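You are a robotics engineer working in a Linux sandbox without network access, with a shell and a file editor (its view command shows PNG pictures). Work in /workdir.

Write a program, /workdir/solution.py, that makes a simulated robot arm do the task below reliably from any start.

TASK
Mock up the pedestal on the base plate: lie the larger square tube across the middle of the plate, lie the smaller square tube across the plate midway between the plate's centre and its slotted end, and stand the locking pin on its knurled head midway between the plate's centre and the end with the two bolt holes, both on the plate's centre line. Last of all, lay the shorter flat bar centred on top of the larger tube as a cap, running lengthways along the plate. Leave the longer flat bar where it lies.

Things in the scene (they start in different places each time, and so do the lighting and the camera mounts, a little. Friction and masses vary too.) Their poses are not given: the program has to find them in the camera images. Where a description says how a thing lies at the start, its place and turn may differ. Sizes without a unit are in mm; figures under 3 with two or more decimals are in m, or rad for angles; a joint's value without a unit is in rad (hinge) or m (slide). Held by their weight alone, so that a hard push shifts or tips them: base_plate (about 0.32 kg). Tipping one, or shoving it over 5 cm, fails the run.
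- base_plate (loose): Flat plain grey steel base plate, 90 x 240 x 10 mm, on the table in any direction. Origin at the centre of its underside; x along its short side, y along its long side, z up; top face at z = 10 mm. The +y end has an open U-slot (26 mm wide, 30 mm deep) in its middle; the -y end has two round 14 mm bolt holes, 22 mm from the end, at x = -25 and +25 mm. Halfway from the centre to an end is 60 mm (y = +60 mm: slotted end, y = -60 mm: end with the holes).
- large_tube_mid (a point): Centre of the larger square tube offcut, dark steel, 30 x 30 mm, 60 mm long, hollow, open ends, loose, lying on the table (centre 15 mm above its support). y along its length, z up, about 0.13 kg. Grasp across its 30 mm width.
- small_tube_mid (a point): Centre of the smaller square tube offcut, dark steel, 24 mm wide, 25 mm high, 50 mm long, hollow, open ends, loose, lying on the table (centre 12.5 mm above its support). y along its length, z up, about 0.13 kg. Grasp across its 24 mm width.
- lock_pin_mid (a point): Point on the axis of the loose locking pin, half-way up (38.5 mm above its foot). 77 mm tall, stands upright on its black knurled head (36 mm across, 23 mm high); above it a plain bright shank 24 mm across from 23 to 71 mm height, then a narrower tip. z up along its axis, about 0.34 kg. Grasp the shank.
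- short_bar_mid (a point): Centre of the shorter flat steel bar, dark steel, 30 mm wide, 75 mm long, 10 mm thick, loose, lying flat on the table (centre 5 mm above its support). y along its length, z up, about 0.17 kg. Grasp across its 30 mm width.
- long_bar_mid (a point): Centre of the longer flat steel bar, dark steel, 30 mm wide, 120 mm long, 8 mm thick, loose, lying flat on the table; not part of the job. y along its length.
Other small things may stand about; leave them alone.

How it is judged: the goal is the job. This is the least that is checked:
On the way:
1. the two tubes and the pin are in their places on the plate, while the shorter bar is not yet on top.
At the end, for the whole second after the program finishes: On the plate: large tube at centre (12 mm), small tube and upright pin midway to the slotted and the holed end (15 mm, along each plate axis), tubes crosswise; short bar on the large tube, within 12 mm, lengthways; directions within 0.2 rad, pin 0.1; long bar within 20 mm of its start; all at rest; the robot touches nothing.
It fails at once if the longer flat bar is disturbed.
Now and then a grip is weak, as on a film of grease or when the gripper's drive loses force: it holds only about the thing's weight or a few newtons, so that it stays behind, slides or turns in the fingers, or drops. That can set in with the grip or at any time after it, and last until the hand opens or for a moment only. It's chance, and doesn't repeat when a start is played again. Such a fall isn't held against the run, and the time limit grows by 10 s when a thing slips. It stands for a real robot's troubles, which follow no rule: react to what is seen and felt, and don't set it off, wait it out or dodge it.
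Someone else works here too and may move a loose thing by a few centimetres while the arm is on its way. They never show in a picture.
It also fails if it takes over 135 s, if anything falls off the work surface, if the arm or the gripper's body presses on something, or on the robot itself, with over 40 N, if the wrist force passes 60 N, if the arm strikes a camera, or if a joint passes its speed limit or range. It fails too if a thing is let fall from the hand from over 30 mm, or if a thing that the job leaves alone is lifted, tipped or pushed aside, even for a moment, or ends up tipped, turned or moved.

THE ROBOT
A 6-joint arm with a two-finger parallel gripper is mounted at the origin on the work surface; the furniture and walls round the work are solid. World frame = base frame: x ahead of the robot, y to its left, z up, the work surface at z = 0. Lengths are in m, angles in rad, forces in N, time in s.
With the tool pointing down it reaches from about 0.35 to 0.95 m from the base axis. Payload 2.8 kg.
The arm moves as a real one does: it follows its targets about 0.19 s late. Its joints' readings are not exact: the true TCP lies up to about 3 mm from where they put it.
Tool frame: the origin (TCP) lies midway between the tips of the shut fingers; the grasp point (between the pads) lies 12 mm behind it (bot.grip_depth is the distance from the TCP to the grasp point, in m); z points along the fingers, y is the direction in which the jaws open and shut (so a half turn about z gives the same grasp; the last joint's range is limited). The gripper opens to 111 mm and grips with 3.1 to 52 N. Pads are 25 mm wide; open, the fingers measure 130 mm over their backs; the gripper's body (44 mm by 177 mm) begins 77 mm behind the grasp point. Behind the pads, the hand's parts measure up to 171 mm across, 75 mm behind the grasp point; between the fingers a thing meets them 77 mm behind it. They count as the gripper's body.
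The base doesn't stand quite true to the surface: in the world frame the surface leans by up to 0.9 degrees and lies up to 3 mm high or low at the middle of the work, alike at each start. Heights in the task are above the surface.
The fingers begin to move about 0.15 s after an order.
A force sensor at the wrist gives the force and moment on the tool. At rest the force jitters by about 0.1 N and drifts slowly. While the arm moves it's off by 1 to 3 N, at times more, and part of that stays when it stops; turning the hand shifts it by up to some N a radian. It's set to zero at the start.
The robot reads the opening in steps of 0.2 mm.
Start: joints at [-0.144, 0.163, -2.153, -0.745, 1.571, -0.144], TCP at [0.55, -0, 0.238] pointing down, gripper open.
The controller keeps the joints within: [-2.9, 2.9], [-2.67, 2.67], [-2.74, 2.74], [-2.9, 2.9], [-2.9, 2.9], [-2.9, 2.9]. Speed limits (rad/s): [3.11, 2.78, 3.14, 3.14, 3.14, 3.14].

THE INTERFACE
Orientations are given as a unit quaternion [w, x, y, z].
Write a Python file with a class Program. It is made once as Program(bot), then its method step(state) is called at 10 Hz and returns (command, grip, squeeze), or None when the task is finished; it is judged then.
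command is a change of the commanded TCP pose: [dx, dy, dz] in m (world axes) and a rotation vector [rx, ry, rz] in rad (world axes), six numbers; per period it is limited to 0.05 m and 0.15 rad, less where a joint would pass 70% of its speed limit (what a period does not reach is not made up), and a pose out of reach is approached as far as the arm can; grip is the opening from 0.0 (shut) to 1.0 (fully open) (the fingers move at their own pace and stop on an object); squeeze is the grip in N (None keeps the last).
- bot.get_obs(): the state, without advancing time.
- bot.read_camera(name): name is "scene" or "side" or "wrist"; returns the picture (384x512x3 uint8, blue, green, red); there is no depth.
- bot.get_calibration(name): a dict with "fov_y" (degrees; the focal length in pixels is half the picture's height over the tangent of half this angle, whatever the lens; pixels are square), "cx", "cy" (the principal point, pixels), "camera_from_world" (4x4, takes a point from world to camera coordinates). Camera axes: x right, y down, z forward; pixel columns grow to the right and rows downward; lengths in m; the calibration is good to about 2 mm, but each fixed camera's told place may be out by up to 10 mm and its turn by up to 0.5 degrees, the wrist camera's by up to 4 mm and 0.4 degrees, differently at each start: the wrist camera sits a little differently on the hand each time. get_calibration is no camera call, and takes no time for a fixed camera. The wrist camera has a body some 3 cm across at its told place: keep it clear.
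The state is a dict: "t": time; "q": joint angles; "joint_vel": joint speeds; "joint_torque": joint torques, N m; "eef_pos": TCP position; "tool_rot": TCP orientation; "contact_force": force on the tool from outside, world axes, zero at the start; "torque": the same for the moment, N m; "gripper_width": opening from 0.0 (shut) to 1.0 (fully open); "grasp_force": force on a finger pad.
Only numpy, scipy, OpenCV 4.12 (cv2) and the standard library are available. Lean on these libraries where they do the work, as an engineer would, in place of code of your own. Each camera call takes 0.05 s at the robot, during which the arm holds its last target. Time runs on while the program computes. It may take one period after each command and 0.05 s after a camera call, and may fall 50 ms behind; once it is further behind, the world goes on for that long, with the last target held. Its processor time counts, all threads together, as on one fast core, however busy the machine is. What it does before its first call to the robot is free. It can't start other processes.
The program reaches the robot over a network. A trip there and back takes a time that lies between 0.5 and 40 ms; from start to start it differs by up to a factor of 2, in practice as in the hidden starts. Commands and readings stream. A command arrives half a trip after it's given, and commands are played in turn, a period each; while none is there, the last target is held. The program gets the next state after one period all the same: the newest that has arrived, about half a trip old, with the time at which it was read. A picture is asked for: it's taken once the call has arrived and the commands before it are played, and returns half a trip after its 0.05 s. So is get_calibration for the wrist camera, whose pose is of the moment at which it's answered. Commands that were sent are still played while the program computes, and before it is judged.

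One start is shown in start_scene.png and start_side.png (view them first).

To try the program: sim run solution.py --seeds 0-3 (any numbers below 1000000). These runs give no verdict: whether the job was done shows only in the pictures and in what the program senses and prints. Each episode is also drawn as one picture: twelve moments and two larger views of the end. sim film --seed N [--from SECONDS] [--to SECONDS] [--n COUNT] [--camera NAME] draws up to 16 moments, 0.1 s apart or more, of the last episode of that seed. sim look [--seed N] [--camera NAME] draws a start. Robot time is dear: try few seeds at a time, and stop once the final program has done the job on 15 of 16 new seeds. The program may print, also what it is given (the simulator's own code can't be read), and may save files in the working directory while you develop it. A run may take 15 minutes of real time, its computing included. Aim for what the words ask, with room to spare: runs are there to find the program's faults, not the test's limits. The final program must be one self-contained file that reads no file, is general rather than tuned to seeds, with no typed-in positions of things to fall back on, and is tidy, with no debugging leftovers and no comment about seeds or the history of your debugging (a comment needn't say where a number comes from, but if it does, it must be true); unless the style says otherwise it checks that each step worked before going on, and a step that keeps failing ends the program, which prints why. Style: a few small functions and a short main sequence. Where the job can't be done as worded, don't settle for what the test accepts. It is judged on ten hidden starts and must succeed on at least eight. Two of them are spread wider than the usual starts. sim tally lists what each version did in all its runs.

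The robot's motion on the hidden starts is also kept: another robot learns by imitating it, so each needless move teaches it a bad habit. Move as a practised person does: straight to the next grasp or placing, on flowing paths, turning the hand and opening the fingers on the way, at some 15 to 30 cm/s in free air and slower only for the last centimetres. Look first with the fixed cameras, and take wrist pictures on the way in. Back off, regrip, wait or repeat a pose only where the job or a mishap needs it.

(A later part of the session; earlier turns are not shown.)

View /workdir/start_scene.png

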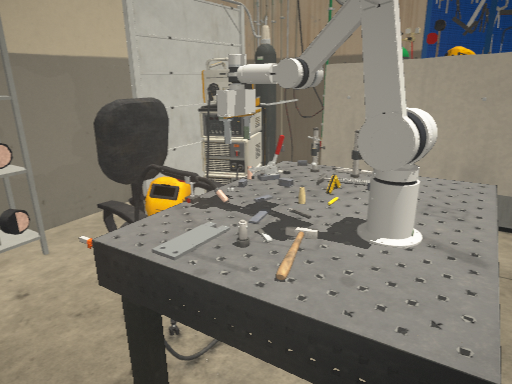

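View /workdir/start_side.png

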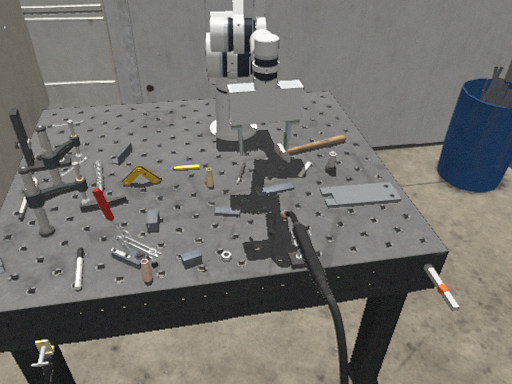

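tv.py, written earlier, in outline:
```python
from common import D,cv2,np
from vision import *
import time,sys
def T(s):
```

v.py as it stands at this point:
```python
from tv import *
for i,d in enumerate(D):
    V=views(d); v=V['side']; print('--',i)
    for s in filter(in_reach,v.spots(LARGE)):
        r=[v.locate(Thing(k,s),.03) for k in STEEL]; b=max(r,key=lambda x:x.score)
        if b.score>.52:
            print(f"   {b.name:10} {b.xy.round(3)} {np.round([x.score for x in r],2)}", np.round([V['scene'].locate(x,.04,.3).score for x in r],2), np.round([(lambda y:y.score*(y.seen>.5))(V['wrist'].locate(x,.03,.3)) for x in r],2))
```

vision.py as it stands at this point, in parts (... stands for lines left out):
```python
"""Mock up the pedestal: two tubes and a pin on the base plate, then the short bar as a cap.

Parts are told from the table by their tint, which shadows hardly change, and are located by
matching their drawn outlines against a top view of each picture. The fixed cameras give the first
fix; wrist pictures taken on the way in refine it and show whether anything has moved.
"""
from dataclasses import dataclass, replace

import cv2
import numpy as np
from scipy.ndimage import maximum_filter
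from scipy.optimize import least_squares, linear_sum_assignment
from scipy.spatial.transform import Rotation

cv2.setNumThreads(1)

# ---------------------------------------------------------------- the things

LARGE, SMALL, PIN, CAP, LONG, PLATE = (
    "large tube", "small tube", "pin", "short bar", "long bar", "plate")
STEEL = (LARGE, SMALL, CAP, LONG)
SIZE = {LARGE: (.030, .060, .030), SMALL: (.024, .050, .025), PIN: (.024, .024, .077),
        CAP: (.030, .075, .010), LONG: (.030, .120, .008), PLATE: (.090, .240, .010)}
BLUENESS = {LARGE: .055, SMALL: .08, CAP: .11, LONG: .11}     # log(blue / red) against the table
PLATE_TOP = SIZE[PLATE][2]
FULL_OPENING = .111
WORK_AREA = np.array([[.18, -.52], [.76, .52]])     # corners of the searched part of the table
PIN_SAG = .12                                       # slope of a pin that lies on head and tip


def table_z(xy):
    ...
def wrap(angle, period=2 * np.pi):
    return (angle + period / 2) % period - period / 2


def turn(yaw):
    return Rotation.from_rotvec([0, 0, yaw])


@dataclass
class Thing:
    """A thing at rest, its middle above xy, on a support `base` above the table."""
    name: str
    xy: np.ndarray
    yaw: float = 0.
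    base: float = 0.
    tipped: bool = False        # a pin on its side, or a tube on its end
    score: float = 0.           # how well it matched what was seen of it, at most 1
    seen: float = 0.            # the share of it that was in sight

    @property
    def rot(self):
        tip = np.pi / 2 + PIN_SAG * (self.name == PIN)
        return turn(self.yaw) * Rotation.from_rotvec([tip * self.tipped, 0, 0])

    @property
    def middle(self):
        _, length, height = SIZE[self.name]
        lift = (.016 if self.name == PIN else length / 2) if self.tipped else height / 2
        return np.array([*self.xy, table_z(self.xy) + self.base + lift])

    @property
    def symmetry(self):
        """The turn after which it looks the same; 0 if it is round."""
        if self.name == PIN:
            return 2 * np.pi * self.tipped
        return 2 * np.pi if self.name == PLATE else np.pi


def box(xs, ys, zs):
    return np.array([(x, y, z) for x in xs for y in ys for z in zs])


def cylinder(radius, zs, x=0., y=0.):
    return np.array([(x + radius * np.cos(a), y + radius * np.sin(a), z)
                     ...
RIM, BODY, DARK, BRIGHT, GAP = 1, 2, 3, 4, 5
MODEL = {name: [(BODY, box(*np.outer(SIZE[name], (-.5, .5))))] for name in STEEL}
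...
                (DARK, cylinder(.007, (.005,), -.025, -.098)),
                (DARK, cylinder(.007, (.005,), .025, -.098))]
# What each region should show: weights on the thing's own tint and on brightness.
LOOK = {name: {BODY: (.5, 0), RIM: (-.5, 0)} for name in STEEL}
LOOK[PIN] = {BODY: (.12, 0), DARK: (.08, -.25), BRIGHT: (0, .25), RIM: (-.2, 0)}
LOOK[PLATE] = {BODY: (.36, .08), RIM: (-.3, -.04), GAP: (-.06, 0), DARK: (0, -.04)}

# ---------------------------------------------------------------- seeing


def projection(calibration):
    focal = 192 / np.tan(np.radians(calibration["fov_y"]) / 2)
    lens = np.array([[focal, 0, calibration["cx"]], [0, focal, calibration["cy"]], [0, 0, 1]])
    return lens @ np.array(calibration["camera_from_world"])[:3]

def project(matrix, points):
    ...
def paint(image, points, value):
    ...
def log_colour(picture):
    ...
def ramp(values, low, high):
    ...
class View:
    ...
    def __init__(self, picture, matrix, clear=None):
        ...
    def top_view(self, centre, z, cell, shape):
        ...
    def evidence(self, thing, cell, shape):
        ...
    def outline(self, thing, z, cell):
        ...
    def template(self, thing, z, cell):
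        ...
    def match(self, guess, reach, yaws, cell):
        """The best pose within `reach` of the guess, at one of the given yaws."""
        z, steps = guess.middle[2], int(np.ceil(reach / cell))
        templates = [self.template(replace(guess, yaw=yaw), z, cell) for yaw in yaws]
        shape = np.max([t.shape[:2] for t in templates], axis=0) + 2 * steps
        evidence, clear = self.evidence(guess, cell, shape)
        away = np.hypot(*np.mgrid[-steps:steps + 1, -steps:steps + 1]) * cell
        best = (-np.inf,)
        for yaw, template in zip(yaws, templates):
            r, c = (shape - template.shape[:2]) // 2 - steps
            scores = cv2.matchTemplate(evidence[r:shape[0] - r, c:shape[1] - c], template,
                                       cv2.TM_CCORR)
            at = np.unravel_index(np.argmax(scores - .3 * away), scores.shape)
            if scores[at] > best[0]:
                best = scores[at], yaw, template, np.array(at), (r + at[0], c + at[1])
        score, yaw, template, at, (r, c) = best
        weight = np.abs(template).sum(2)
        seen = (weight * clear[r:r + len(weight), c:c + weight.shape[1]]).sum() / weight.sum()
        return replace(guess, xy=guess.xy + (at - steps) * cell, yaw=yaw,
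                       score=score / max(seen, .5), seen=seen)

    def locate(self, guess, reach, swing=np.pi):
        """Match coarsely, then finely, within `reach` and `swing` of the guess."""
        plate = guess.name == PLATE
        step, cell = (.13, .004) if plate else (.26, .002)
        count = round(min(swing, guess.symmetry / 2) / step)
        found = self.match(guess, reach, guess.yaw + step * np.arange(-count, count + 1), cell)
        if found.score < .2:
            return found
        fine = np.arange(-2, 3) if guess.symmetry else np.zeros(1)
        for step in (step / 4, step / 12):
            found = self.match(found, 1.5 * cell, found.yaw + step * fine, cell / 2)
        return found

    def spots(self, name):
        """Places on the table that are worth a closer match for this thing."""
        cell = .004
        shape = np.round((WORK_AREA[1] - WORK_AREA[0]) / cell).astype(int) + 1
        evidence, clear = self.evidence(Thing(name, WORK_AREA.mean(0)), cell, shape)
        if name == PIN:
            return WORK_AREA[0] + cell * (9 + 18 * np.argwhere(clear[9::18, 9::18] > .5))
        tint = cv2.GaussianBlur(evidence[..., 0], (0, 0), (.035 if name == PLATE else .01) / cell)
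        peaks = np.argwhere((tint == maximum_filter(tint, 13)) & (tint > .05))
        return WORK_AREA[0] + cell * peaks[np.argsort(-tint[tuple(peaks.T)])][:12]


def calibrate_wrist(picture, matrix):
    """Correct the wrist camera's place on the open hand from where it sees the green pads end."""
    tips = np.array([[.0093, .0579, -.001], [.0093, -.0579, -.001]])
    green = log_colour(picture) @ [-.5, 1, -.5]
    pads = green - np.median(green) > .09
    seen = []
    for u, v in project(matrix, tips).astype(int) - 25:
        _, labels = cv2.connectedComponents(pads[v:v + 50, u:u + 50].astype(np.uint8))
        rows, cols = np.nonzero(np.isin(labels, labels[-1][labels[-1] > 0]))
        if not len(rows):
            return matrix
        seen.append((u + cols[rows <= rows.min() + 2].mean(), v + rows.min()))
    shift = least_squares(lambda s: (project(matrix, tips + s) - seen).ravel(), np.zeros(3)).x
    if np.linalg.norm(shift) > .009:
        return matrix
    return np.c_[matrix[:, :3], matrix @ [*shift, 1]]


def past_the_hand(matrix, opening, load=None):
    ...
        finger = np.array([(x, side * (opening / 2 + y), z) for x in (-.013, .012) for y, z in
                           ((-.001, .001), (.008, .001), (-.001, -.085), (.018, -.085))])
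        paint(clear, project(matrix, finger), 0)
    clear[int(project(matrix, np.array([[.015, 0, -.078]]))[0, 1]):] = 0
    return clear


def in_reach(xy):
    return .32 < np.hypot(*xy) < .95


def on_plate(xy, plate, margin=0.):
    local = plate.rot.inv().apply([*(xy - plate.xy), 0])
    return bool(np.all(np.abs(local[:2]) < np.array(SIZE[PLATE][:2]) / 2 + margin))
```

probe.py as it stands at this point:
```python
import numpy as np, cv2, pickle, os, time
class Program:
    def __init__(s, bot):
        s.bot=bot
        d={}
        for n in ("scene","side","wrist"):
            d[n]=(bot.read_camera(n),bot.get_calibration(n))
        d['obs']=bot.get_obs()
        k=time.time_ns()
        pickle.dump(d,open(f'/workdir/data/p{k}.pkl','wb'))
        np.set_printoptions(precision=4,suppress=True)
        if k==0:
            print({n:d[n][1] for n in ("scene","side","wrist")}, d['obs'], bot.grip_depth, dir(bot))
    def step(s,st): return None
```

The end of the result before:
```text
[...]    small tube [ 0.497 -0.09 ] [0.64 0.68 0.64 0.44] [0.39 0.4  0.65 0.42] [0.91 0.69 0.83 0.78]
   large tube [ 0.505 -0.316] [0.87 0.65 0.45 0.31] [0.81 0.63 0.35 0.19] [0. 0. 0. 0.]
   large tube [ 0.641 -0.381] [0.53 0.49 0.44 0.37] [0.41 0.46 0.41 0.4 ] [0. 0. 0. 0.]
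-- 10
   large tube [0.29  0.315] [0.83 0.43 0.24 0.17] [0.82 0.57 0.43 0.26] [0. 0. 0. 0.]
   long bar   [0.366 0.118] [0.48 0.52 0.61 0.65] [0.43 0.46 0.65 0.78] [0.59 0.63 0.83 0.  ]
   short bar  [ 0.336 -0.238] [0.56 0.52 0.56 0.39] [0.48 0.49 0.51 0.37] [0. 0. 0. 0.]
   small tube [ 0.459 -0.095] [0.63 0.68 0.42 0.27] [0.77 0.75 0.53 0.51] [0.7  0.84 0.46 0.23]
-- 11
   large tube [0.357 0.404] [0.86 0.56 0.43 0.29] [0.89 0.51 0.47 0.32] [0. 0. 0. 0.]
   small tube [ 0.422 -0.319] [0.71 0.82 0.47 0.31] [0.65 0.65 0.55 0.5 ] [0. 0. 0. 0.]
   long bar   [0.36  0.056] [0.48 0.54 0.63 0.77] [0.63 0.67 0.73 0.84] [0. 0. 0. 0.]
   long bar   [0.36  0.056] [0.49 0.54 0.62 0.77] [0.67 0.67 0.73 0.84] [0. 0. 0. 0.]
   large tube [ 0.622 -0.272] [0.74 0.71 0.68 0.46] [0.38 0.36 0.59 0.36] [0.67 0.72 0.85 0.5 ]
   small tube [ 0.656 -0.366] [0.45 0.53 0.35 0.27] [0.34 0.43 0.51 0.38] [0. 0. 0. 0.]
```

```bash
cd /workdir; python3 - <<'E'
s=open('vision.py').read()
s=s.replace("BLUENESS = {LARGE: .055, SMALL: .08, CAP: .11, LONG: .11}     #","BLUENESS = {LARGE: .055, SMALL: .08, CAP: .08, LONG: .08}     #")
s=s.replace("from dataclasses import dataclass, replace\n","from collections import Counter\nfrom dataclasses import dataclass, replace\nfrom itertools import combinations, product\n")
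s=s.replace("least_squares, linear_sum_assignment","least_squares")
s=s[:s.index("\n\ndef in_reach")]
s=s.replace('''        return 2 * np.pi if self.name == PLATE else np.pi
''','''        return 2 * np.pi if self.name == PLATE else np.pi

    def local(self, xy):
        return turn(-self.yaw).apply([*(xy - self.xy), 0])[:2]

    def covers(self, xy, margin=0.):
        half = np.abs(Rotation.from_rotvec([np.pi / 2 * self.tipped, 0, 0]).apply(SIZE[self.name])) / 2
        return bool(np.all(np.abs(self.local(xy)) < half[:2] + margin))
''')
s+='''

def candidates(view, names, plate, lost_at):
    """Matches for the named things wherever the view hints at them."""
    for name in names:
        for spot in view.spots(name):
            if np.hypot(*spot) < .3:
                continue
            base = PLATE_TOP if plate and plate.covers(spot) else 0.
            yield view.locate(Thing(name, spot, base=base), .06 if name == PLATE else .04)
            if name in (LARGE, SMALL, PIN) and lost_at is not None:
                if np.hypot(*(spot - lost_at)) < .25:
                    yield view.locate(Thing(name, spot, base=base, tipped=True), .04)


def second_opinions(found, views):
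    """Score a match by all views that show its place, and take its pose from the sharpest."""
    checks = [(view.locate(found, .03, .2), trust) for view, trust in views]
    checks = [(check, trust) for check, trust in checks if check.seen > .7] or [(found, 1)]
    score = np.average([c.score for c, _ in checks], weights=[trust for _, trust in checks])
    best = next((c for c, trust in checks if trust >= 1 and c.score > .8 * found.score), found)
    return replace(best, score=score)


def overlap(a, b):
    return a.covers(b.xy, .008) or b.covers(a.xy, .008)


def search(names, known, wrist, side, scene, lost_at=None):
    """The best placing of the named things in which none overlaps another or a known part."""
    parts = [thing for name, thing in known.items() if name not in (*names, PLATE)]
    plate = None if PLATE in names else known.get(PLATE)
    matches = [m for view in (side, wrist) for m in candidates(view, names, plate, lost_at)
               if m.seen > .6 and (m.name == PLATE or not any(overlap(m, p) for p in parts))]
    shortlists = []
    for name in names:
        distinct = []
        for m in sorted((m for m in matches if m.name == name), key=lambda m: -m.score):
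            if not any(overlap(m, d) and m.tipped == d.tipped for d in distinct):
                distinct.append(m)
        shortlists.append([second_opinions(m, [(wrist, 2), (side, 1), (scene, .5)])
                           for m in distinct[:4] if m.score > .6 * distinct[0].score])
    placings = [things for things in product(*shortlists)
                if not any(overlap(a, b) for a, b in combinations(things, 2))]
    best = max(placings, key=lambda things: sum(t.score for t in things), default=())
    return {t.name: t for t in best if t.score > .8 * GOOD_MATCH[t.name]}
'''
s=s.replace("\n# ---------------------------------------------------------------- seeing","GOOD_MATCH = {**dict.fromkeys(STEEL, .6), PIN: .4, PLATE: .4}\n\n# ---------------------------------------------------------------- seeing")
open('vision.py','w').write(s)
E
cat > motion.py <<'E'


# ---------------------------------------------------------------- moving

PERIOD = .1
SPEED, CLIMB, ACCELERATION = .28, .22, .9   # m/s across, m/s up and down, m/s^2
LEVER = .21                                 # m per rad, to pace turning like travel
CRUISE = .145                               # fingertip height that clears the clutter
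INNER_REACH = .405                          # nearer to the base, the hand has to lean
WRIST_HEIGHT = .28                          # of the wrist joint above the fingertips
SQUEEZE = 15.
PICTURE_AGE = .053                          # s from a picture to the first state after it


def hand_rotation(pose):
    """Orientation for a pose (x, y, z, yaw, pitch about the jaw axis)."""
    radius = np.hypot(*pose[:2])
    lean = max(INNER_REACH - radius, 0) / WRIST_HEIGHT * np.array([-pose[1], pose[0], 0]) / radius
    return Rotation.from_rotvec(lean) * Rotation.from_euler("ZYX", [pose[3], pose[4], np.pi])


def measured_rotation(state):
    return Rotation.from_quat(np.roll(state["tool_rot"], -1))


def braking_speed(distance):
    """The highest speed from which one can still stop within the distance."""
    half_step = ACCELERATION * PERIOD / 2
    return min(np.sqrt(2 * ACCELERATION * distance + half_step ** 2) - half_step, distance / PERIOD)


def limit(vector, most):
    return vector * min(1, most / max(np.linalg.norm(vector), 1e-12))


class Arm:
    """Steers the commanded pose along smooth arches: up, across and down onto a goal."""
    ACROSS = [0, 1, 3, 4]
    SCALE = np.array([1, 1, LEVER, LEVER])

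    def __init__(self, state):
        self.state = state
        self.pose = np.array([*state["eef_pos"], measured_rotation(state).as_euler("ZYX")[0], 0])
        self.velocity, self.climb = np.zeros(4), 0.
        self.opening = FULL_OPENING

    @property
    def width(self):
        return self.state["gripper_width"] * FULL_OPENING

    def offset(self, goal):
        """How far the goal is in everything but height."""
        return np.linalg.norm((goal - self.pose)[self.ACROSS] * self.SCALE)

    def at(self, goal):
        return self.offset(goal) < 2e-4 and abs(goal[2] - self.pose[2]) < 2e-4

    def command(self, pose):
        spin = (hand_rotation(pose) * hand_rotation(self.pose).inv()).as_rotvec()
        shift, self.pose = pose[:3] - self.pose[:3], pose
        return [*shift, *spin], self.opening / FULL_OPENING, SQUEEZE

    def hold(self, drop=0.):
        self.velocity, self.climb = np.zeros(4), 0.
        return self.command(self.pose - [0, 0, drop, 0, 0])

    def toward(self, goal, cruise=CRUISE):
        """One period's move. Sideways travel waits for height, and the descent for the travel."""
        offset = self.offset(goal)
        arch = np.clip((offset - .005) / .045, 0, 1) ** .4
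        rise = goal[2] + max(cruise - goal[2], 0) * arch - self.pose[2]
        freedom = np.clip(1 - (rise - .02) / .055, 0, 1) ** 2
        wanted = limit((goal - self.pose)[self.ACROSS] * self.SCALE / PERIOD,
                       min(SPEED * freedom, braking_speed(offset)))
        self.velocity += limit(wanted - self.velocity, 1.2 * ACCELERATION * PERIOD)
        climb = min(CLIMB, braking_speed(abs(rise)))
        if rise < 0:
            climb = -min(climb, .015 + 3.2 * (self.pose[2] - goal[2]), .06 + .5 * abs(rise) / max(offset, .01) ** .5 * .4)
        self.climb += np.clip(climb - self.climb, *(1.2 * ACCELERATION * PERIOD * np.array([-1, 1])))
        pose = self.pose.copy()
        pose[self.ACROSS] += self.velocity * PERIOD / self.SCALE
        pose[2] += self.climb * PERIOD
        return self.command(pose)

    def handiest(self, poses):
        """Of equivalent poses, the one that takes the least turning within the joints' ranges."""
        def cost(pose):
            last_joint = np.arctan2(pose[1], pose[0]) - .18 - pose[3]
            wrist = pose[:2] + turn(pose[3]).apply([WRIST_HEIGHT * np.sin(pose[4]), 0, 0])[:2]
            outward = (abs(wrist[1]) - abs(pose[1])) / WRIST_HEIGHT
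            return (abs(pose[3] - self.pose[3]) + 100 * (abs(last_joint) > 2.4) - 4 * outward
                    + 20 * bool(pose[4] and np.hypot(*wrist) < INNER_REACH))
        return min(poses, key=cost)


# ---------------------------------------------------------------- the job

ORDER = (LARGE, SMALL, PIN, CAP)
ALONG_PLATE = {LARGE: 0., SMALL: .06, PIN: -.06}
TIP_HEIGHT = {LARGE: .008, SMALL: .006, PIN: .033, CAP: .002}   # fingertips above the part's foot
JAW_PLAY = .018
TRIES = 5


class Mishap(Exception):
    """A step did not work, and the part has to be looked for and fetched again."""


class GiveUp(Exception):
    """The job can't be finished."""


class Program:
    def __init__(self, bot):
        self.bot = bot
        self.fixed = {name: projection(bot.get_calibration(name)) for name in ("side", "scene")}
        self.arm = Arm(bot.get_obs())
        self.mount = None       # projection from the tool frame into the wrist picture
        self.things = {}
        self.load = None        # points of the held part, in the tool frame
        self.job = self.run()

    def step(self, state):
        self.arm.state = state
        try:
            return next(self.job, None)
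        except GiveUp as reason:
            print(f"Giving up: {reason}")
            return None

    def run(self):
        self.first_look()
        tries = Counter()
        while name := self.next_part():
            tries[name] += 1
            if tries[name] > TRIES:
                raise GiveUp(f"the {name} is still not in place after {TRIES} tries")
            try:
                yield from self.fetch(name)
                yield from self.deliver(name)
                yield from self.withdraw()
            except Mishap as mishap:
                print(f"{self.arm.state['t']:.1f} s: {mishap}")
                yield from self.recover(name)
        print("The pedestal is built.")

    # ------------------------------------------------------------ what is where

    def first_look(self):
        fixed = self.fixed_views()
        picture = self.bot.read_camera("wrist")
        told = projection(self.bot.get_calibration("wrist"))
        state = self.bot.get_obs()
        hand = frame(measured_rotation(state), state["eef_pos"])
        self.mount = calibrate_wrist(picture, told @ hand)
        wrist = View(picture, self.mount @ np.linalg.inv(hand), past_the_hand(self.mount, FULL_OPENING))
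        for names in ((PLATE,), STEEL, (PIN,)):
            self.things.update(search(names, self.things, wrist, *fixed))
        missing = [name for name in (PLATE, *ORDER) if name not in self.things]
        if missing:
            raise GiveUp(f"can't see the {' or the '.join(missing)}")

    def fixed_views(self):
        return [View(self.bot.read_camera(name), matrix) for name, matrix in self.fixed.items()]

    def wrist_view(self):
        """A wrist picture, with the hand's pose interpolated to the moment it was taken."""
        before = self.bot.get_obs()
        picture = self.bot.read_camera("wrist")
        after = self.bot.get_obs()
        back = min(PICTURE_AGE / max(after["t"] - before["t"], 1e-3), 1)
        rot = measured_rotation(after)
        rot = Rotation.from_rotvec(back * (measured_rotation(before) * rot.inv()).as_rotvec()) * rot
        hand = frame(rot, back * before["eef_pos"] + (1 - back) * after["eef_pos"])
        opening = FULL_OPENING * (before["gripper_width"] + after["gripper_width"]) / 2
        return View(picture, self.mount @ np.linalg.inv(hand), past_the_hand(self.mount, opening, self.load))

    def refresh(self, name, view):
        """Update a thing's pose from a wrist view. False if it should be in sight but isn't."""
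        known = self.things[name]
        found = view.locate(known, .015, .15)
        if found.score < GOOD_MATCH[name] + .2 or np.hypot(*(found.xy - known.xy)) > .012:
            wider = view.locate(known, .06, .8 if name == PLATE else np.pi)
            if wider.seen > .5 and wider.score > found.score:
                found = wider
        if found.seen < .5:
            return True
        if found.score > GOOD_MATCH[name]:
            self.things[name] = found
        return found.score > GOOD_MATCH[name]

    def place_for(self, name):
        """Where the part belongs, going by where the plate and the large tube are."""
        plate = self.things[PLATE]
        if name == CAP:
            return Thing(CAP, self.things[LARGE].xy, plate.yaw, PLATE_TOP + SIZE[LARGE][2])
        xy = plate.xy + plate.rot.apply([0, ALONG_PLATE[name], 0])[:2]
        return Thing(name, xy, plate.yaw + np.pi / 2, PLATE_TOP)

    def in_place(self, name):
        part, place = self.things[name], self.place_for(name)
        askew = name != PIN and abs(wrap(part.yaw - place.yaw, np.pi)) > .14
        return (not part.tipped and not askew and part.base == place.base
                and np.hypot(*(part.xy - place.xy)) < (.009 if name in (LARGE, CAP) else .012))

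    def next_part(self):
        return next((name for name in ORDER if not self.in_place(name)), None)

    # ------------------------------------------------------------ the steps

    def grasp_pose(self, name):
        part = self.things[name]
        z = table_z(part.xy) + part.base + TIP_HEIGHT[name]
        yaw, step = part.yaw + np.pi / 2, np.pi
        if name == PIN:
            yaw = self.things[PLATE].yaw + np.pi / 2
        yaw = self.arm.pose[3] + wrap(yaw - self.arm.pose[3], step)
        return self.arm.handiest([np.array([*part.xy, z, yaw + k * step, 0]) for k in (-1, 0, 1)])

    def release_pose(self, name):
        place = self.place_for(name)
        z = table_z(place.xy) + place.base + self.hang
        yaw, step = place.yaw + np.pi / 2 * (name != PIN), np.pi
        yaw = self.arm.pose[3] + wrap(yaw - self.arm.pose[3], step)
        return self.arm.handiest([np.array([*place.xy, z, yaw + k * step, 0]) for k in (-1, 0, 1)])

    def fetch(self, name):
        arm = self.arm
        arm.opening = SIZE[name][0] + JAW_PLAY
        goal = self.grasp_pose(name)
        while arm.offset(goal) > .07:
            yield arm.toward(goal)
        if not self.refresh(name, self.wrist_view()):
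            raise Mishap(f"the {name} is not where it was")
        for _ in range(3):
            goal = aim = self.grasp_pose(name)
            yield arm.toward(goal)
            while arm.offset(goal) > .005 or arm.pose[2] > self.things[name].top + .025:
                yield arm.toward(goal)
            if not self.refresh(name, self.wrist_view()):
                raise Mishap(f"the {name} is not where it was")
            goal = self.grasp_pose(name)
            if np.hypot(*(goal - aim)[:2]) < .012:
                break
        while not arm.at(goal):
            yield arm.toward(goal)
        arm.opening = 0.
        for _ in range(8):
            yield arm.hold()
            if arm.state["grasp_force"] > .6 * SQUEEZE:
                break
        part = self.things[name]
        self.hang = arm.state["eef_pos"][2] - table_z(part.xy) - part.base
        hand = measured_rotation(arm.state)
        points = np.vstack([solid for _, solid in MODEL[name]]) * 1.15
        self.load = hand.inv().apply(part.rot.apply(points) + part.middle - arm.state["eef_pos"])
        self.check_grip(name)

    def check_grip(self, name):
        if abs(self.arm.width - SIZE[name][0]) > .004:
            raise Mishap(f"the {name} is not in the hand")

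    def carry(self, name, goal):
        self.check_grip(name)
        return self.arm.toward(goal, CRUISE + self.hang - .008)

    def deliver(self, name):
        arm = self.arm
        goal = self.release_pose(name)
        while arm.offset(goal) > .02:
            yield self.carry(name, goal)
        view = self.wrist_view()
        for other in (PLATE, *ORDER[:ORDER.index(name)]):
            self.refresh(other, view)
        goal = self.release_pose(name)
        goal[2] -= .0015
        free = arm.state["contact_force"][2]
        while not arm.at(goal) and arm.state["contact_force"][2] < free + 6:
            yield self.carry(name, goal)
        for _ in range(8):
            if arm.state["contact_force"][2] > free + 3:
                break
            self.check_grip(name)
            yield arm.hold(.0006)
        arm.opening = SIZE[name][0] + .014
        yield arm.hold(arm.pose[2] - arm.state["eef_pos"][2] + .0005)
        while arm.width < SIZE[name][0] + .002:
            yield arm.hold()
        self.load = None
        self.things[name] = self.place_for(name)

    def withdraw(self):
        arm, following = self.arm, self.next_part()
        goal = self.grasp_pose(following) if following else arm.pose * [1, 1, 0, 1, 1] + [0, 0, CRUISE, 0, 0]
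        while arm.pose[2] < CRUISE - .02:
            yield arm.toward(goal)
        view = self.wrist_view()
        for name in (PLATE, *ORDER):
            if name == PLATE or self.things[name].base:
                self.refresh(name, view)
        while not following and not arm.at(goal):
            yield arm.toward(goal)

    def recover(self, name):
        arm = self.arm
        self.load = None
        arm.opening = SIZE[name][0] + JAW_PLAY
        goal = arm.pose * [1, 1, 0, 1, 1] + [0, 0, CRUISE, 0, 0]
        yield arm.toward(goal)
        while not arm.at(goal):
            yield arm.toward(goal)
        found = search((name,), self.things, self.wrist_view(), *self.fixed_views(), arm.pose[:2])
        if not found:
            raise GiveUp(f"can't find the {name} any more")
        self.things.update(found)
E
python3 - <<'E'
s=open('vision.py').read()
s=s.replace('''    @property
    def symmetry''','''    @property
    def top(self):
        return 2 * self.middle[2] - table_z(self.xy) - self.base

    @property
    def symmetry''')
s=s.replace('''@dataclass''','''def frame(rot, position):
    return np.vstack([np.c_[rot.as_matrix(), position], [0, 0, 0, 1]])


@dataclass''')
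m=open('motion.py').read().replace(", .06 + .5 * abs(rise) / max(offset, .01) ** .5 * .4)",")")
open('solution.py','w').write(s+m)
E
cat > mkdev.py <<'E'
import sys
extra=open(sys.argv[1]).read() if len(sys.argv)>1 else ''
open('dev.py','w').write(open('solution.py').read()+'''

import pickle, time, os
def fmt(t): return f"{t.name} {np.round(t.xy*1000,1)} yaw {wrap(t.yaw):.2f} base {t.base:.2f}{' TIPPED' if t.tipped else ''} s{t.score:.2f}/{t.seen:.2f}"
_View=View
class View(_View):
    def __init__(s,picture,matrix,clear=None):
        super().__init__(picture,matrix,clear); s.id=len(REC['views']); REC['views'].append((picture,matrix,None if clear is None else clear.astype('u1')))
REC=dict(views=[],refresh=[],states=[],search=[])
_search=search
def search(names,known,*a,**k):
    t=time.process_time(); r=_search(names,known,*a,**k)
    print('search',[v.id for v in a[:3]],f'{time.process_time()-t:.2f}s',' | '.join(map(fmt,r.values())))
    REC['search'].append((names,{n:dict(vars(t)) for n,t in known.items()},[v.id for v in a[:3]],a[3:]))
    return r
_P=Program
class Program(_P):
    def __init__(s,bot):
        for v in REC.values(): v.clear()
        super().__init__(bot); s.tag=f'{time.time_ns()%10**12//10**4}'; print('log',s.tag); s.saved=0
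    def refresh(s,name,view,*a):
        k=s.things[name]; t=time.process_time(); r=super().refresh(name,view,*a); n=s.things[name]
        REC['refresh'].append((view.id,dict(vars(k)),dict(vars(n)),r))
        e=''
        if name in ORDER and n.base: p=s.place_for(name); e=f"err {np.round(s.things[PLATE].local(n.xy)*1000-s.things[PLATE].local(p.xy)*1000,1)} {wrap(n.yaw-p.yaw,np.pi):.2f}"
        print(f" {s.arm.state['t']:.1f} v{view.id} {r} {'' if n is not k else 'KEPT '}{fmt(n)} d{np.hypot(*(n.xy-k.xy))*1000:.0f} {e} {(time.process_time()-t)*1000:.0f}ms")
        return r
    def step(s,st):
        REC['states'].append((st,s.arm.pose.copy(),s.arm.opening))
        try: r=super().step(st)
        except Exception:
            import traceback; print(traceback.format_exc()); r=None
        with open(f'/workdir/log/{s.tag}.pkl','ab') as f:
            n=getattr(s,'n',None) or {k:0 for k in REC}
            pickle.dump({k:v[n[k]:] for k,v in REC.items()},f); s.n={k:len(v) for k,v in REC.items()}
        return r
'''+extra)
E
cat > v.py <<'E'
from tv import D,views
from solution import *
import solution,tv,time
tv.View=View
for i,d in enumerate(D):
    V=views(d); k={}; t=time.process_time()
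    for names in ((PLATE,),STEEL,(PIN,)): k.update(search(names,k,V['wrist'],V['side'],V['scene']))
    print(i,f'{time.process_time()-t:.1f}',' | '.join(f"{t.name[:7]} {t.xy.round(2)} {wrap(t.yaw):.1f} s{t.score:.2f}" for t in k.values()))
E
python3 v.py
```

```text
0 3.9 plate [0.51 0.12] -3.0 s0.62 | large t [0.37 0.26] 0.5 s0.81 | small t [ 0.55 -0.25] 0.8 s0.83 | short b [ 0.48 -0.09] 0.3 s0.86 | long ba [0.4  0.13] -0.1 s0.89 | pin [ 0.38 -0.29] 0.0 s0.55
1 3.2 plate [0.63 0.33] 2.8 s0.65 | large t [ 0.51 -0.04] -0.7 s0.85 | small t [0.38 0.27] -1.0 s0.82 | short b [ 0.56 -0.22] 0.8 s0.86 | long ba [0.38 0.11] 0.3 s0.67 | pin [ 0.51 -0.29] 0.0 s0.53
2 3.4 plate [0.51 0.31] 0.5 s0.65 | large t [0.4  0.28] 0.3 s0.88 | small t [ 0.49 -0.13] -1.2 s0.81 | short b [ 0.45 -0.29] 0.5 s0.73 | long ba [0.39 0.09] 0.3 s0.88 | pin [ 0.58 -0.24] 0.0 s0.61
3 3.3 plate [0.54 0.23] -2.6 s0.61 | large t [ 0.51 -0.16] 1.3 s0.83 | small t [0.36 0.42] 1.0 s0.83 | short b [0.44 0.04] -0.0 s0.87 | long ba [0.36 0.08] 0.2 s0.75 | pin [ 0.6  -0.19] 0.0 s0.66
4 3.8 plate [0.6 0.3] -2.6 s0.65 | large t [ 0.56 -0.2 ] 0.1 s0.87 | small t [ 0.44 -0.14] 1.0 s0.75 | short b [ 0.56 -0.29] -1.6 s0.86 | long ba [0.37 0.06] 0.3 s0.86 | pin [0.42 0.25] 0.0 s0.59
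5 4.4 plate [0.55 0.16] -1.3 s0.65 | large t [ 0.5  -0.26] 0.3 s0.88 | small t [ 0.42 -0.24] -0.9 s0.76 | short b [0.34 0.41] 0.2 s0.80 | long ba [0.39 0.05] 0.5 s0.78 | pin [ 0.53 -0.17] 0.0 s0.52
6 4.2 plate [0.58 0.21] -0.8 s0.63 | large t [ 0.47 -0.09] 1.4 s0.84 | small t [ 0.65 -0.2 ] -1.0 s0.84 | short b [0.47 0.03] 0.8 s0.86 | long ba [0.38 0.09] 0.2 s0.85 | pin [0.45 0.31] 0.0 s0.65
7 3.1 plate [0.61 0.27] -1.7 s0.59 | large t [0.44 0.29] -0.5 s0.60 | small t [ 0.49 -0.12] 0.1 s0.62 | short b [ 0.43 -0.27] 0.8 s0.84 | long ba [0.41 0.07] 0.0 s0.89 | pin [ 0.5 -0.2] 0.0 s0.59
8 3.7 plate [0.56 0.31] 1.8 s0.55 | large t [0.34 0.35] -1.2 s0.83 | small t [ 0.4  -0.18] 1.3 s0.78 | short b [ 0.41 -0.26] 0.0 s0.83 | long ba [0.36 0.07] -0.6 s0.79 | pin [ 0.46 -0.11] 0.0 s0.53
9 3.5 plate [0.6  0.25] 1.7 s0.57 | large t [ 0.5  -0.32] -1.3 s0.85 | small t [ 0.38 -0.28] -1.0 s0.78 | short b [ 0.49 -0.09] -1.1 s0.85 | long ba [0.42 0.11] 0.5 s0.87 | pin [0.36 0.27] 0.0 s0.59
10 3.8 plate [0.56 0.22] -2.2 s0.61 | large t [0.29 0.32] -1.1 s0.83 | small t [ 0.46 -0.1 ] 0.3 s0.70 | short b [ 0.34 -0.24] -0.4 s0.72 | long ba [0.37 0.12] -0.2 s0.79 | pin [ 0.48 -0.22] 0.0 s0.56
11 3.5 plate [0.46 0.14] -3.0 s0.68 | large t [0.36 0.4 ] 0.2 s0.87 | small t [ 0.42 -0.32] 0.8 s0.76 | short b [ 0.6  -0.27] -1.0 s0.87 | long ba [0.36 0.06] 0.3 s0.82 | pin [ 0.55 -0.06] 0.0 s0.61
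```

```bash
cd /workdir; cat > v2.py <<'E'
from tv import D,views
from solution import *
import solution,tv,time,cProfile,pstats
tv.View=View
V=views(D[7]); k={}
so=solution.second_opinions
def f(m,v):
    r=so(m,v); print(m.name,m.xy.round(3),round(m.score,2),round(m.seen,2),r.xy.round(3),round(r.score,2)); return r
solution.second_opinions=f
def go():
  for names in ((PLATE,),STEEL,(PIN,)): k.update(search(names,k,V['wrist'],V['side'],V['scene']))
cProfile.run('go()','/tmp/p'); pstats.Stats('/tmp/p').sort_stats('cumtime').print_stats(28)
E
python3 v2.py | cut -c1-150
```

```text
plate [0.612 0.27 ] 0.64 1.0 [0.612 0.27 ] 0.59
large tube [ 0.485 -0.12 ] 0.92 0.73 [ 0.485 -0.12 ] 0.89
large tube [ 0.445 -0.263] 0.64 1.0 [ 0.443 -0.261] 0.56
large tube [0.436 0.286] 0.59 1.0 [0.436 0.286] 0.6
large tube [0.417 0.088] 0.58 1.0 [0.417 0.088] 0.53
small tube [0.418 0.032] 0.7 1.0 [0.418 0.032] 0.62
small tube [0.417 0.095] 0.69 1.0 [0.417 0.095] 0.61
small tube [ 0.487 -0.115] 0.64 0.74 [ 0.487 -0.115] 0.62
small tube [ 0.443 -0.26 ] 0.64 1.0 [ 0.428 -0.255] 0.62
short bar [ 0.433 -0.267] 0.92 1.0 [ 0.433 -0.267] 0.84
short bar [0.413 0.044] 0.79 1.0 [0.413 0.044] 0.75
short bar [ 0.485 -0.127] 0.65 0.8 [ 0.485 -0.127] 0.58
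long bar [0.412 0.066] 0.94 1.0 [0.412 0.066] 0.89
long bar [ 0.417 -0.253] 0.76 0.73 [ 0.417 -0.253] 0.65
pin [ 0.499 -0.2  ] 0.64 1.0 [ 0.499 -0.2  ] 0.59
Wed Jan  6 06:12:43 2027    /tmp/p

         303245 function calls (303185 primitive calls) in 3.566 seconds

   Ordered by: cumulative time
   List reduced from 194 to 28 due to restriction <28>

   ncalls  tottime  percall  cumtime  percall filename:lineno(function)
        1    0.000    0.000    3.566    3.566 {built-in method builtins.exec}
        1    0.000    0.000    3.566    3.566 <string>:1(<module>)
        1    0.000    0.000    3.566    3.566 /workdir/v2.py:10(go)
        3    0.002    0.001    3.566    1.189 /workdir/solution.py:307(search)
      225    0.006    0.000    3.230    0.014 /workdir/solution.py:225(locate)
      495    0.105    0.000    3.222    0.007 /workdir/solution.py:204(match)
      186    0.002    0.000    2.203    0.012 /workdir/solution.py:281(candidates)
     1969    2.191    0.001    2.191    0.001 {matchTemplate}
       15    0.000    0.000    1.077    0.072 /workdir/v2.py:7(f)
       15    0.001    0.000    1.070    0.071 /workdir/solution.py:294(second_opinions)
     1969    0.243    0.000    0.584    0.000 /workdir/solution.py:190(template)
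    11401    0.143    0.000    0.285    0.000 /workdir/solution.py:86(covers)
      433    0.001    0.000    0.284    0.001 {built-in method builtins.any}
     5678    0.004    0.000    0.280    0.000 /workdir/solution.py:303(overlap)
     5007    0.002    0.000    0.228    0.000 /workdir/solution.py:317(<genexpr>)
      507    0.011    0.000    0.222    0.000 /workdir/solution.py:167(evidence)
      507    0.012    0.000    0.149    0.000 /workdir/solution.py:159(top_view)
     1014    0.135    0.000    0.135    0.000 {warpPerspective}
     5203    0.058    0.000    0.119    0.000 /workdir/solution.py:182(outline)
     1969    0.104    0.000    0.104    0.000 {dilate}
    11401    0.065    0.000    0.104    0.000 /workdir/solution.py:83(local)
    15467    0.077    0.000    0.077    0.000 {method 'reduce' of 'numpy.ufunc' objects}
    13370    0.061    0.000    0.061    0.000 /workdir/solution.py:42(turn)
     1515    0.002    0.000    0.054    0.000 {method 'sum' of 'numpy.ndarray' objects}
     1969    0.029    0.000    0.051    0.000 /workdir/solution.py:61(rot)
     3234    0.012    0.000    0.050    0.000 /workdir/solution.py:131(paint)
```

```bash
cd /workdir; cat > v2.py <<'E'
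import cv2,numpy as np,time
cv2.setNumThreads(1)
def t(f):
    a=time.process_time()
    for i in range(200): f()
    return round((time.process_time()-a)*5,3)
for ts,st in ((45,20),(45,8),(90,3),(140,3),(70,15),(30,10)):
    for ch in (1,2):
        a=np.random.rand(ts+2*st,ts+2*st,ch).astype('f4'); b=np.random.rand(ts,ts,ch).astype('f4')
        w=np.lib.stride_tricks.sliding_window_view
        print(ts,st,ch,t(lambda:cv2.matchTemplate(a,b,cv2.TM_CCORR)),t(lambda:np.einsum('ijkab,abk->ij',w(a,(ts,ts),(0,1)),b)) if st<10 else '')
E
python3 v2.py
```

```text
45 20 1 0.535 
45 20 2 0.964 
45 8 1 0.306 0.177
45 8 2 0.596 0.228
90 3 1 0.533 0.097
90 3 2 1.024 0.128
140 3 1 0.873 0.182
140 3 2 1.722 0.302
70 15 1 0.558 
70 15 2 1.108 
30 10 1 0.262 
30 10 2 0.498
```

```bash
cd /workdir; python3 - <<'E'
s=open('solution.py').read()
s=s.replace('''            scores = cv2.matchTemplate(evidence[r:shape[0] - r, c:shape[1] - c], template,
                                       cv2.TM_CCORR)
''','''            windows = sliding_window_view(evidence[r:shape[0] - r, c:shape[1] - c], template.shape)
            scores = np.einsum("ijkabc,abc->ij", windows, template)
''')
s=s.replace("import numpy as np\n","import numpy as np\nfrom numpy.lib.stride_tricks import sliding_window_view\n")
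a=s.index("    def locate("); b=s.index("    def spots(")
s=s[:a]+'''    def locate(self, guess, reach, swing=np.pi, fine=True):
        """Match coarsely, then finely, within `reach` and `swing` of the guess."""
        step, cell = (.13, .005) if guess.name == PLATE else (.26, .003)
        count = round(min(swing, guess.symmetry / 2) / step)
        found = self.match(guess, reach, guess.yaw + step * np.arange(-count, count + 1), cell)
        if found.score < .2 or not fine:
            return found
        for turns in (np.arange(-2, 3) / 4, np.arange(-1, 2) / 12) if guess.symmetry else ([0],):
            found = self.match(found, 1.3 * cell, found.yaw + step * np.array(turns), cell / 3)
        return found

'''+s[b:]
a=s.index("def candidates("); b=s.index("# ---------------------------------------------------------------- moving")
s=s[:a]+'''def overlap(a, b):
    return a.covers(b.xy, .008) or b.covers(a.xy, .008)


def candidates(view, names, plate, lost_at):
    """Rough matches for the named things wherever the view hints at them."""
    for spot in view.spots(names[0]):
        if np.hypot(*spot) < .3:
            continue
        base = PLATE_TOP if plate and plate.covers(spot) else 0.
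        may_be_tipped = lost_at is not None and np.hypot(*(spot - lost_at)) < .25
        for name in names:
            reach = .04 if name in (PLATE, LONG, PIN) else .02
            yield view.locate(Thing(name, spot, base=base), reach, fine=False)
            if may_be_tipped and name != CAP:
                yield view.locate(Thing(name, spot, base=base, tipped=True), reach, fine=False)


def second_opinions(found, views):
    """Score a match by all views that show its place, and take its pose from the best of them."""
    checks = [(view.locate(found, .024, .2), trust) for view, trust in views]
    checks = [(check, trust) for check, trust in checks if check.seen > .7] or [(found, 1)]
    score = np.average([c.score for c, _ in checks], weights=[trust for _, trust in checks])
    best = next((c for c, trust in checks if trust >= 1 and c.score > .8 * found.score), found)
    return replace(best, score=score)


def search(names, known, wrist, side, scene, lost_at=None):
    """The best placing of the named things in which none overlaps another or a known part."""
    parts = [thing for name, thing in known.items() if name not in (*names, PLATE)]
    plate = None if PLATE in names else known.get(PLATE)
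    matches = [m for view in (side, wrist) for m in candidates(view, names, plate, lost_at)
               if m.seen > .7 and m.score > .7 * GOOD_MATCH[m.name]]
    distinct = []
    for m in sorted(matches, key=lambda m: -m.score):
        rivals = [d for d in distinct if (d.name, d.tipped) == (m.name, m.tipped)]
        on_long_bar = any(d.name == LONG and d.score > m.score and d.covers(m.xy) for d in distinct)
        if len(rivals) < 4 and not on_long_bar and not any(overlap(m, t) for t in rivals + parts):
            distinct.append(m)
    rated = [second_opinions(m, [(wrist, 2), (side, 1), (scene, .5)]) for m in distinct]
    placings = (things for things in product(*([m for m in rated if m.name == n] for n in names))
                if not any(overlap(a, b) for a, b in combinations(things, 2)))
    best = max(placings, key=lambda things: sum(t.score for t in things), default=())
    return {t.name: t for t in best if t.score > .8 * GOOD_MATCH[t.name]}


'''+s[b:]
a=s.index("    def local("); b=s.index("def box(")
s=s[:a]+'''    def local(self, xy):
        cos, sin = np.cos(self.yaw), np.sin(self.yaw)
        return np.array([[cos, sin], [-sin, cos]]) @ (xy - self.xy)

    def covers(self, xy, margin=0.):
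        width, length, height = SIZE[self.name]
        x, y = np.abs(self.local(xy)) - margin
        return x < width / 2 and y < (height if self.tipped else length) / 2


'''+s[b:]
open('solution.py','w').write(s)
E
python3 v.py
```

```text
0 1.2 plate [0.51 0.12] -3.0 s0.62 | large t [0.37 0.26] 0.5 s0.81 | small t [ 0.55 -0.25] 0.8 s0.83 | short b [ 0.48 -0.09] 0.3 s0.86 | long ba [0.4  0.13] -0.1 s0.89 | pin [ 0.38 -0.29] 0.0 s0.55
1 1.0 plate [0.63 0.33] 2.8 s0.65 | large t [ 0.51 -0.04] -0.7 s0.85 | small t [0.38 0.27] -1.0 s0.82 | short b [ 0.56 -0.22] 0.8 s0.86 | long ba [0.38 0.11] 0.3 s0.67 | pin [ 0.51 -0.29] 0.0 s0.52
2 1.0 plate [0.51 0.31] 0.5 s0.65 | large t [0.4  0.28] 0.3 s0.88 | small t [ 0.49 -0.13] -1.2 s0.81 | short b [ 0.45 -0.29] 0.5 s0.73 | long ba [0.39 0.09] 0.3 s0.88 | pin [ 0.58 -0.24] 0.0 s0.61
3 0.9 plate [0.54 0.23] -2.6 s0.61 | large t [ 0.51 -0.16] 1.3 s0.82 | small t [0.36 0.42] 1.0 s0.81 | short b [0.44 0.04] -0.0 s0.83 | long ba [0.36 0.08] 0.2 s0.73 | pin [ 0.6  -0.19] 0.0 s0.65
4 1.2 plate [0.6 0.3] -2.6 s0.65 | large t [ 0.56 -0.2 ] 0.1 s0.87 | small t [ 0.44 -0.14] 1.0 s0.75 | short b [ 0.56 -0.29] 1.6 s0.86 | long ba [0.37 0.06] 0.3 s0.86 | pin [0.42 0.25] 0.0 s0.59
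5 1.4 plate [0.55 0.16] -1.3 s0.65 | large t [ 0.5  -0.26] 0.4 s0.89 | small t [ 0.42 -0.24] -0.9 s0.76 | short b [0.34 0.41] 0.2 s0.80 | long ba [0.39 0.05] 0.5 s0.78 | pin [ 0.53 -0.17] 0.0 s0.52
6 1.2 plate [0.58 0.21] -0.8 s0.62 | large t [ 0.47 -0.09] 1.4 s0.84 | small t [ 0.65 -0.2 ] -1.0 s0.84 | short b [0.47 0.03] 0.8 s0.85 | long ba [0.38 0.09] 0.2 s0.85 | pin [0.45 0.31] 0.0 s0.65
7 1.2 plate [0.61 0.27] -1.7 s0.59 | large t [ 0.48 -0.12] 0.1 s0.89 | small t [0.43 0.29] -0.1 s0.65 | short b [ 0.43 -0.27] 0.8 s0.84 | long ba [0.41 0.07] 0.0 s0.89 | pin [ 0.5 -0.2] 0.0 s0.59
8 1.1 plate [0.56 0.31] 1.8 s0.55 | large t [0.34 0.35] -1.2 s0.83 | small t [ 0.4  -0.18] 1.3 s0.78 | short b [ 0.41 -0.26] 0.0 s0.79 | long ba [0.36 0.07] -0.6 s0.79 | pin [ 0.46 -0.11] 0.0 s0.53
9 0.9 plate [0.6  0.25] 1.7 s0.57 | large t [ 0.5  -0.32] -1.3 s0.85 | small t [ 0.38 -0.28] -1.0 s0.78 | short b [ 0.49 -0.09] -1.1 s0.85 | long ba [0.42 0.11] 0.5 s0.87 | pin [0.36 0.27] 0.0 s0.59
10 0.9 plate [0.56 0.22] -2.2 s0.61 | large t [0.29 0.32] -1.1 s0.82 | small t [ 0.46 -0.1 ] 0.4 s0.70 | short b [ 0.34 -0.24] -0.4 s0.72 | long ba [0.37 0.12] -0.2 s0.78 | pin [ 0.48 -0.22] 0.0 s0.56
11 0.8 plate [0.46 0.15] -3.0 s0.69 | large t [0.36 0.4 ] 0.2 s0.87 | small t [ 0.42 -0.32] 0.8 s0.76 | short b [ 0.6  -0.27] -1.0 s0.87 | long ba [0.36 0.06] 0.3 s0.82 | pin [ 0.55 -0.06] 0.0 s0.61
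```

```bash
cd /workdir; python3 mkdev.py; time sim run dev.py --seeds 0-1
```

```text
seed 0: ran (30.17 s, 0.62 s of it while the program computed)
  peaks (forces smoothed over 0.04 s; joint_speed as a share of its limit): {'wrist_N': 34.16, 'joint_speed': 0.43}
  printed:
    log 2334669
    search [2, 0, 1] 0.08s plate [510.3 118. ] yaw -3.04 base 0.00 s0.62/0.93
    search [2, 0, 1] 0.59s large tube [373. 261.] yaw 0.54 base 0.00 s0.80/1.00 | small tube [ 552. -246.] yaw 0.82 base 0.00 s0.82/1.00 | short bar [477. -88.] yaw 0.28 base 0.00 s0.86/0.86 | long bar [395. 129.] yaw -0.11 base 0.00 s0.89/0.83
    search [2, 0, 1] 0.14s pin [ 375. -287.] yaw 0.00 base 0.00 s0.55/1.00
     2.0 v3 True large tube [380. 254.] yaw 0.54 base 0.00 s0.95/0.78 d10  8ms
     2.7 v4 True large tube [380. 254.] yaw 0.52 base 0.00 s0.90/0.99 d0  8ms
     5.5 v5 True plate [510.3 118. ] yaw -3.04 base 0.00 s0.59/0.87 d0  32ms
     7.7 v6 True plate [510.3 118. ] yaw -3.04 base 0.00 s0.57/0.91 d0  36ms
     7.7 v6 True large tube [510.3 117. ] yaw -1.45 base 0.01 s0.68/1.00 d1 err [0.1 1. ] 0.02 20ms
     9.0 v7 True small tube [ 552. -245.] yaw 0.82 base 0.00 s0.91/1.00 d1  4ms
     9.7 v8 True small tube [ 552. -245.] yaw 0.84 base 0.00 s0.91/1.00 d0  8ms
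     12.6 v9 True plate [512.  109.7] yaw -3.02 base 0.00 s0.60/0.67 d8  16ms
     12.6 v9 True large tube [509.3 119. ] yaw -1.47 base 0.01 s0.85/1.00 d2 err [ 1.5 -9.6] -0.02 4ms
     14.8 v10 True plate [510.3 119.7] yaw -3.03 base 0.00 s0.60/0.75 d10  20ms
     14.8 v10 True large tube [509.3 119. ] yaw -1.47 base 0.01 s0.81/0.79 d0 err [1.1 0.6] -0.01 8ms
     14.8 v10 True small tube [520.1  50.1] yaw -1.47 base 0.01 s0.78/0.96 d1 err [-2.2 10.2] -0.01 28ms
     16.7 v11 True pin [ 375. -290.] yaw 0.00 base 0.00 s0.40/1.00 d3  8ms
     17.1 v12 True pin [ 375. -288.] yaw 0.00 base 0.00 s0.49/1.00 d2  4ms
     20.6 v13 True plate [512. 118.] yaw -3.03 base 0.00 s0.61/0.64 d2  12ms
     20.6 v13 True large tube [511.3 118. ] yaw -1.47 base 0.01 s0.79/0.82 d2 err [ 0.7 -0.1] -0.01 20ms
     20.6 v13 True small tube [523.1  49.1] yaw -1.45 base 0.01 s0.68/1.00 d3 err [-3.6  9.7] 0.01 20ms
     22.5 v14 True plate [513.7 118. ] yaw -3.03 base 0.00 s0.48/0.64 d2  44ms
     22.5 v14 True large tube [512.3 118. ] yaw -1.47 base 0.01 s0.64/1.00 d1 err [ 1.3 -0.1] -0.01 32ms
     22.5 v14 True small tube [523.1  48.1] yaw -1.43 base 0.01 s0.84/0.55 d1 err [-1.9 10.5] 0.03 4ms
     22.5 v14 True pin [510.5 174.6] yaw -1.46 base 0.01 s0.61/1.00 d6 err [-3.   3.3] 0.00 4ms
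     23.4 v15 True short bar [478. -88.] yaw 0.26 base 0.00 s0.93/1.00 d1  4ms
     24.1 v16 True short bar [477. -85.] yaw 0.26 base 0.00 s0.92/1.00 d3  8ms
     26.5 v17 True KEPT plate [513.7 118. ] yaw -3.03 base 0.00 s0.48/0.64 d0  32ms
     26.5 v17 True KEPT large tube [512.3 118. ] yaw -1.47 base 0.01 s0.64/1.00 d0 err [ 1.3 -0.1] -0.01 16ms
     26.5 v17 True KEPT small tube [523.1  48.1] yaw -1.43 base 0.01 s0.84/0.55 d0 err [-1.9 10.5] 0.03 16ms
     26.5 v17 True KEPT pin [510.5 174.6] yaw -1.46 base 0.01 s0.61/1.00 d0 err [-3.   3.3] 0.00 4ms
     28.5 v18 True plate [512.  119.7] yaw -3.03 base 0.00 s0.49/0.69 d2  32ms
     28.5 v18 False KEPT large tube [512.3 118. ] yaw -1.47 base 0.01 s0.64/1.00 d0 err [-0.2  1.7] -0.01 28ms
     28.5 v18 True small tube [522.1  50.1] yaw -1.45 base 0.01 s0.66/1.00 d2 err [-2.6 10.3] 0.01 28ms
     28.5 v18 True pin [510.5 186.6] yaw -1.46 base 0.01 s0.40/0.50 d12 err [-5.8 -6.8] 0.00 4ms
     28.5 v18 True short bar [514.3 118. ] yaw -3.03 base 0.04 s0.61/1.00 d2 err [-2.   0.2] 0.00 32ms
    The pedestal is built.
seed 1: ran (38.43 s, 1.23 s of it while the program computed)
  peaks (forces smoothed over 0.04 s; joint_speed as a share of its limit): {'wrist_N': 38.02, 'joint_speed': 0.44}
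  printed:
    log 2331973
    search [2, 0, 1] 0.07s plate [632.7 332.3] yaw 2.82 base 0.00 s0.65/1.00
    search [2, 0, 1] 0.60s large tube [507. -38.] yaw -0.74 base 0.00 s0.84/1.00 | small tube [377. 273.] yaw -1.04 base 0.00 s0.82/1.00 | short bar [ 564. -223.] yaw 0.84 base 0.00 s0.85/1.00 | long bar [382. 109.] yaw 0.26 base 0.00 s0.67/1.00
    search [2, 0, 1] 0.15s pin [ 514. -294.] yaw 0.00 base 0.00 s0.52/1.00
     1.6 v3 True large tube [506. -38.] yaw -0.76 base 0.00 s0.88/0.99 d1  8ms
     2.2 v4 True large tube [507. -39.] yaw -0.74 base 0.00 s0.83/1.00 d1  12ms
     5.5 v5 True plate [631.  330.7] yaw 2.81 base 0.00 s0.67/0.81 d2  24ms
     7.8 v6 True plate [629.3 330.7] yaw 2.81 base 0.00 s0.67/0.91 d2  12ms
     7.8 v6 True large tube [631.  331.7] yaw -1.93 base 0.01 s0.81/0.98 d1 err [-1.2 -1.5] -0.02 4ms
     8.8 v7 True small tube [375. 272.] yaw -1.02 base 0.00 s0.92/0.83 d2  8ms
     9.5 v8 True small tube [374. 271.] yaw -1.00 base 0.00 s0.87/0.99 d1  4ms
     12.3 v9 True plate [631. 329.] yaw 2.82 base 0.00 s0.69/0.93 d2  20ms
     12.3 v9 True large tube [633.  330.7] yaw -1.91 base 0.01 s0.89/1.00 d2 err [-1.4 -2.2] -0.01 8ms
     14.6 v10 True plate [629.3 330.7] yaw 2.81 base 0.00 s0.63/0.76 d2  16ms
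     14.6 v10 True large tube [632.  330.7] yaw -1.93 base 0.01 s0.84/0.74 d1 err [-2.5 -0.9] -0.02 4ms
     14.6 v10 True small tube [612.8 272.1] yaw -1.90 base 0.01 s0.86/0.96 d1 err [-3.7  0.7] 0.01 8ms
     16.8 v11 True pin [ 509. -293.] yaw 0.00 base 0.00 s0.58/1.00 d5  4ms
     17.3 v12 True pin [ 509. -293.] yaw 0.00 base 0.00 s0.63/1.00 d0  4ms
     21.6 v13 True plate [632.7 329. ] yaw 2.82 base 0.00 s0.65/0.73 d4  20ms
     21.6 v13 True large tube [634.  330.7] yaw -1.91 base 0.01 s0.72/0.90 d2 err [-0.7 -2. ] -0.01 32ms
     21.6 v13 True small tube [615.8 272.1] yaw -1.92 base 0.01 s0.77/1.00 d3 err [-2.2 -0.7] -0.02 28ms
     23.8 v14 True plate [632.7 332.3] yaw 2.82 base 0.00 s0.56/0.63 d3  44ms
     23.8 v14 True large tube [634.  331.7] yaw -1.91 base 0.01 s0.78/1.00 d1 err [-1.5  0.2] -0.01 24ms
     23.8 v14 True small tube [615.8 275.1] yaw -1.96 base 0.01 s0.74/0.77 d3 err [-2.3 -0.4] -0.07 16ms
     23.8 v14 True pin [653.8 385.9] yaw -1.90 base 0.01 s0.42/1.00 d2 err [-3.   2.5] 0.00 4ms
     26.1 v15 True short bar [ 565. -223.] yaw 0.84 base 0.00 s0.93/1.00 d1  12ms
     26.9 v16 True short bar [ 563. -221.] yaw 0.84 base 0.00 s0.89/1.00 d3  8ms
     30.6 v17 True KEPT plate [632.7 332.3] yaw 2.82 base 0.00 s0.56/0.63 d0  52ms
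     30.6 v17 False KEPT large tube [634.  331.7] yaw -1.91 base 0.01 s0.78/1.00 d0 err [-1.5  0.2] -0.01 32ms
     30.6 v17 False KEPT small tube [615.8 275.1] yaw -1.96 base 0.01 s0.74/0.77 d0 err [-2.3 -0.4] -0.07 24ms
     30.6 v17 False KEPT pin [653.8 385.9] yaw -1.90 base 0.01 s0.42/1.00 d0 err [-3.   2.5] 0.00 4ms
     32.8 v18 True plate [632.7 332.3] yaw 2.82 base 0.00 s0.54/0.70 d0  44ms
     32.8 v18 True large tube [618.  272.7] yaw -1.78 base 0.01 s0.66/1.00 d61 err [-5.1 61.2] 0.12 24ms
     32.8 v18 True small tube [615.8 274.1] yaw -1.92 base 0.01 s0.80/1.00 d1 err [-2.6  0.5] -0.02 4ms
     32.8 v18 True pin [654.8 385.9] yaw -1.90 base 0.01 s0.51/0.58 d1 err [-3.9  2.2] 0.00 8ms
     32.8 v18 False KEPT short bar [634.  331.7] yaw 2.82 base 0.04 s0.00/0.00 d0 err [  3.7 -61. ] 0.00 24ms
     34.4 v19 True large tube [610.  274.7] yaw -1.97 base 0.01 s0.67/0.95 d8 err [ 3.1 61.9] -0.08 20ms
     35.1 v20 True large tube [620.  268.7] yaw -1.93 base 0.01 s0.65/0.94 d12 err [-8.3 64.4] -0.03 32ms
    35.9 s: the large tube is not in the hand
    search [21, 22, 23] 0.22s 
    Giving up: can't find the large tube any more
seed 0 drawn, picture: /workdir/pics/film_20_0.png
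seed 1 drawn, picture: /workdir/pics/film_20_1.png
2 run

real	0m38.179s
user	0m0.036s
sys	0m0.000s
```

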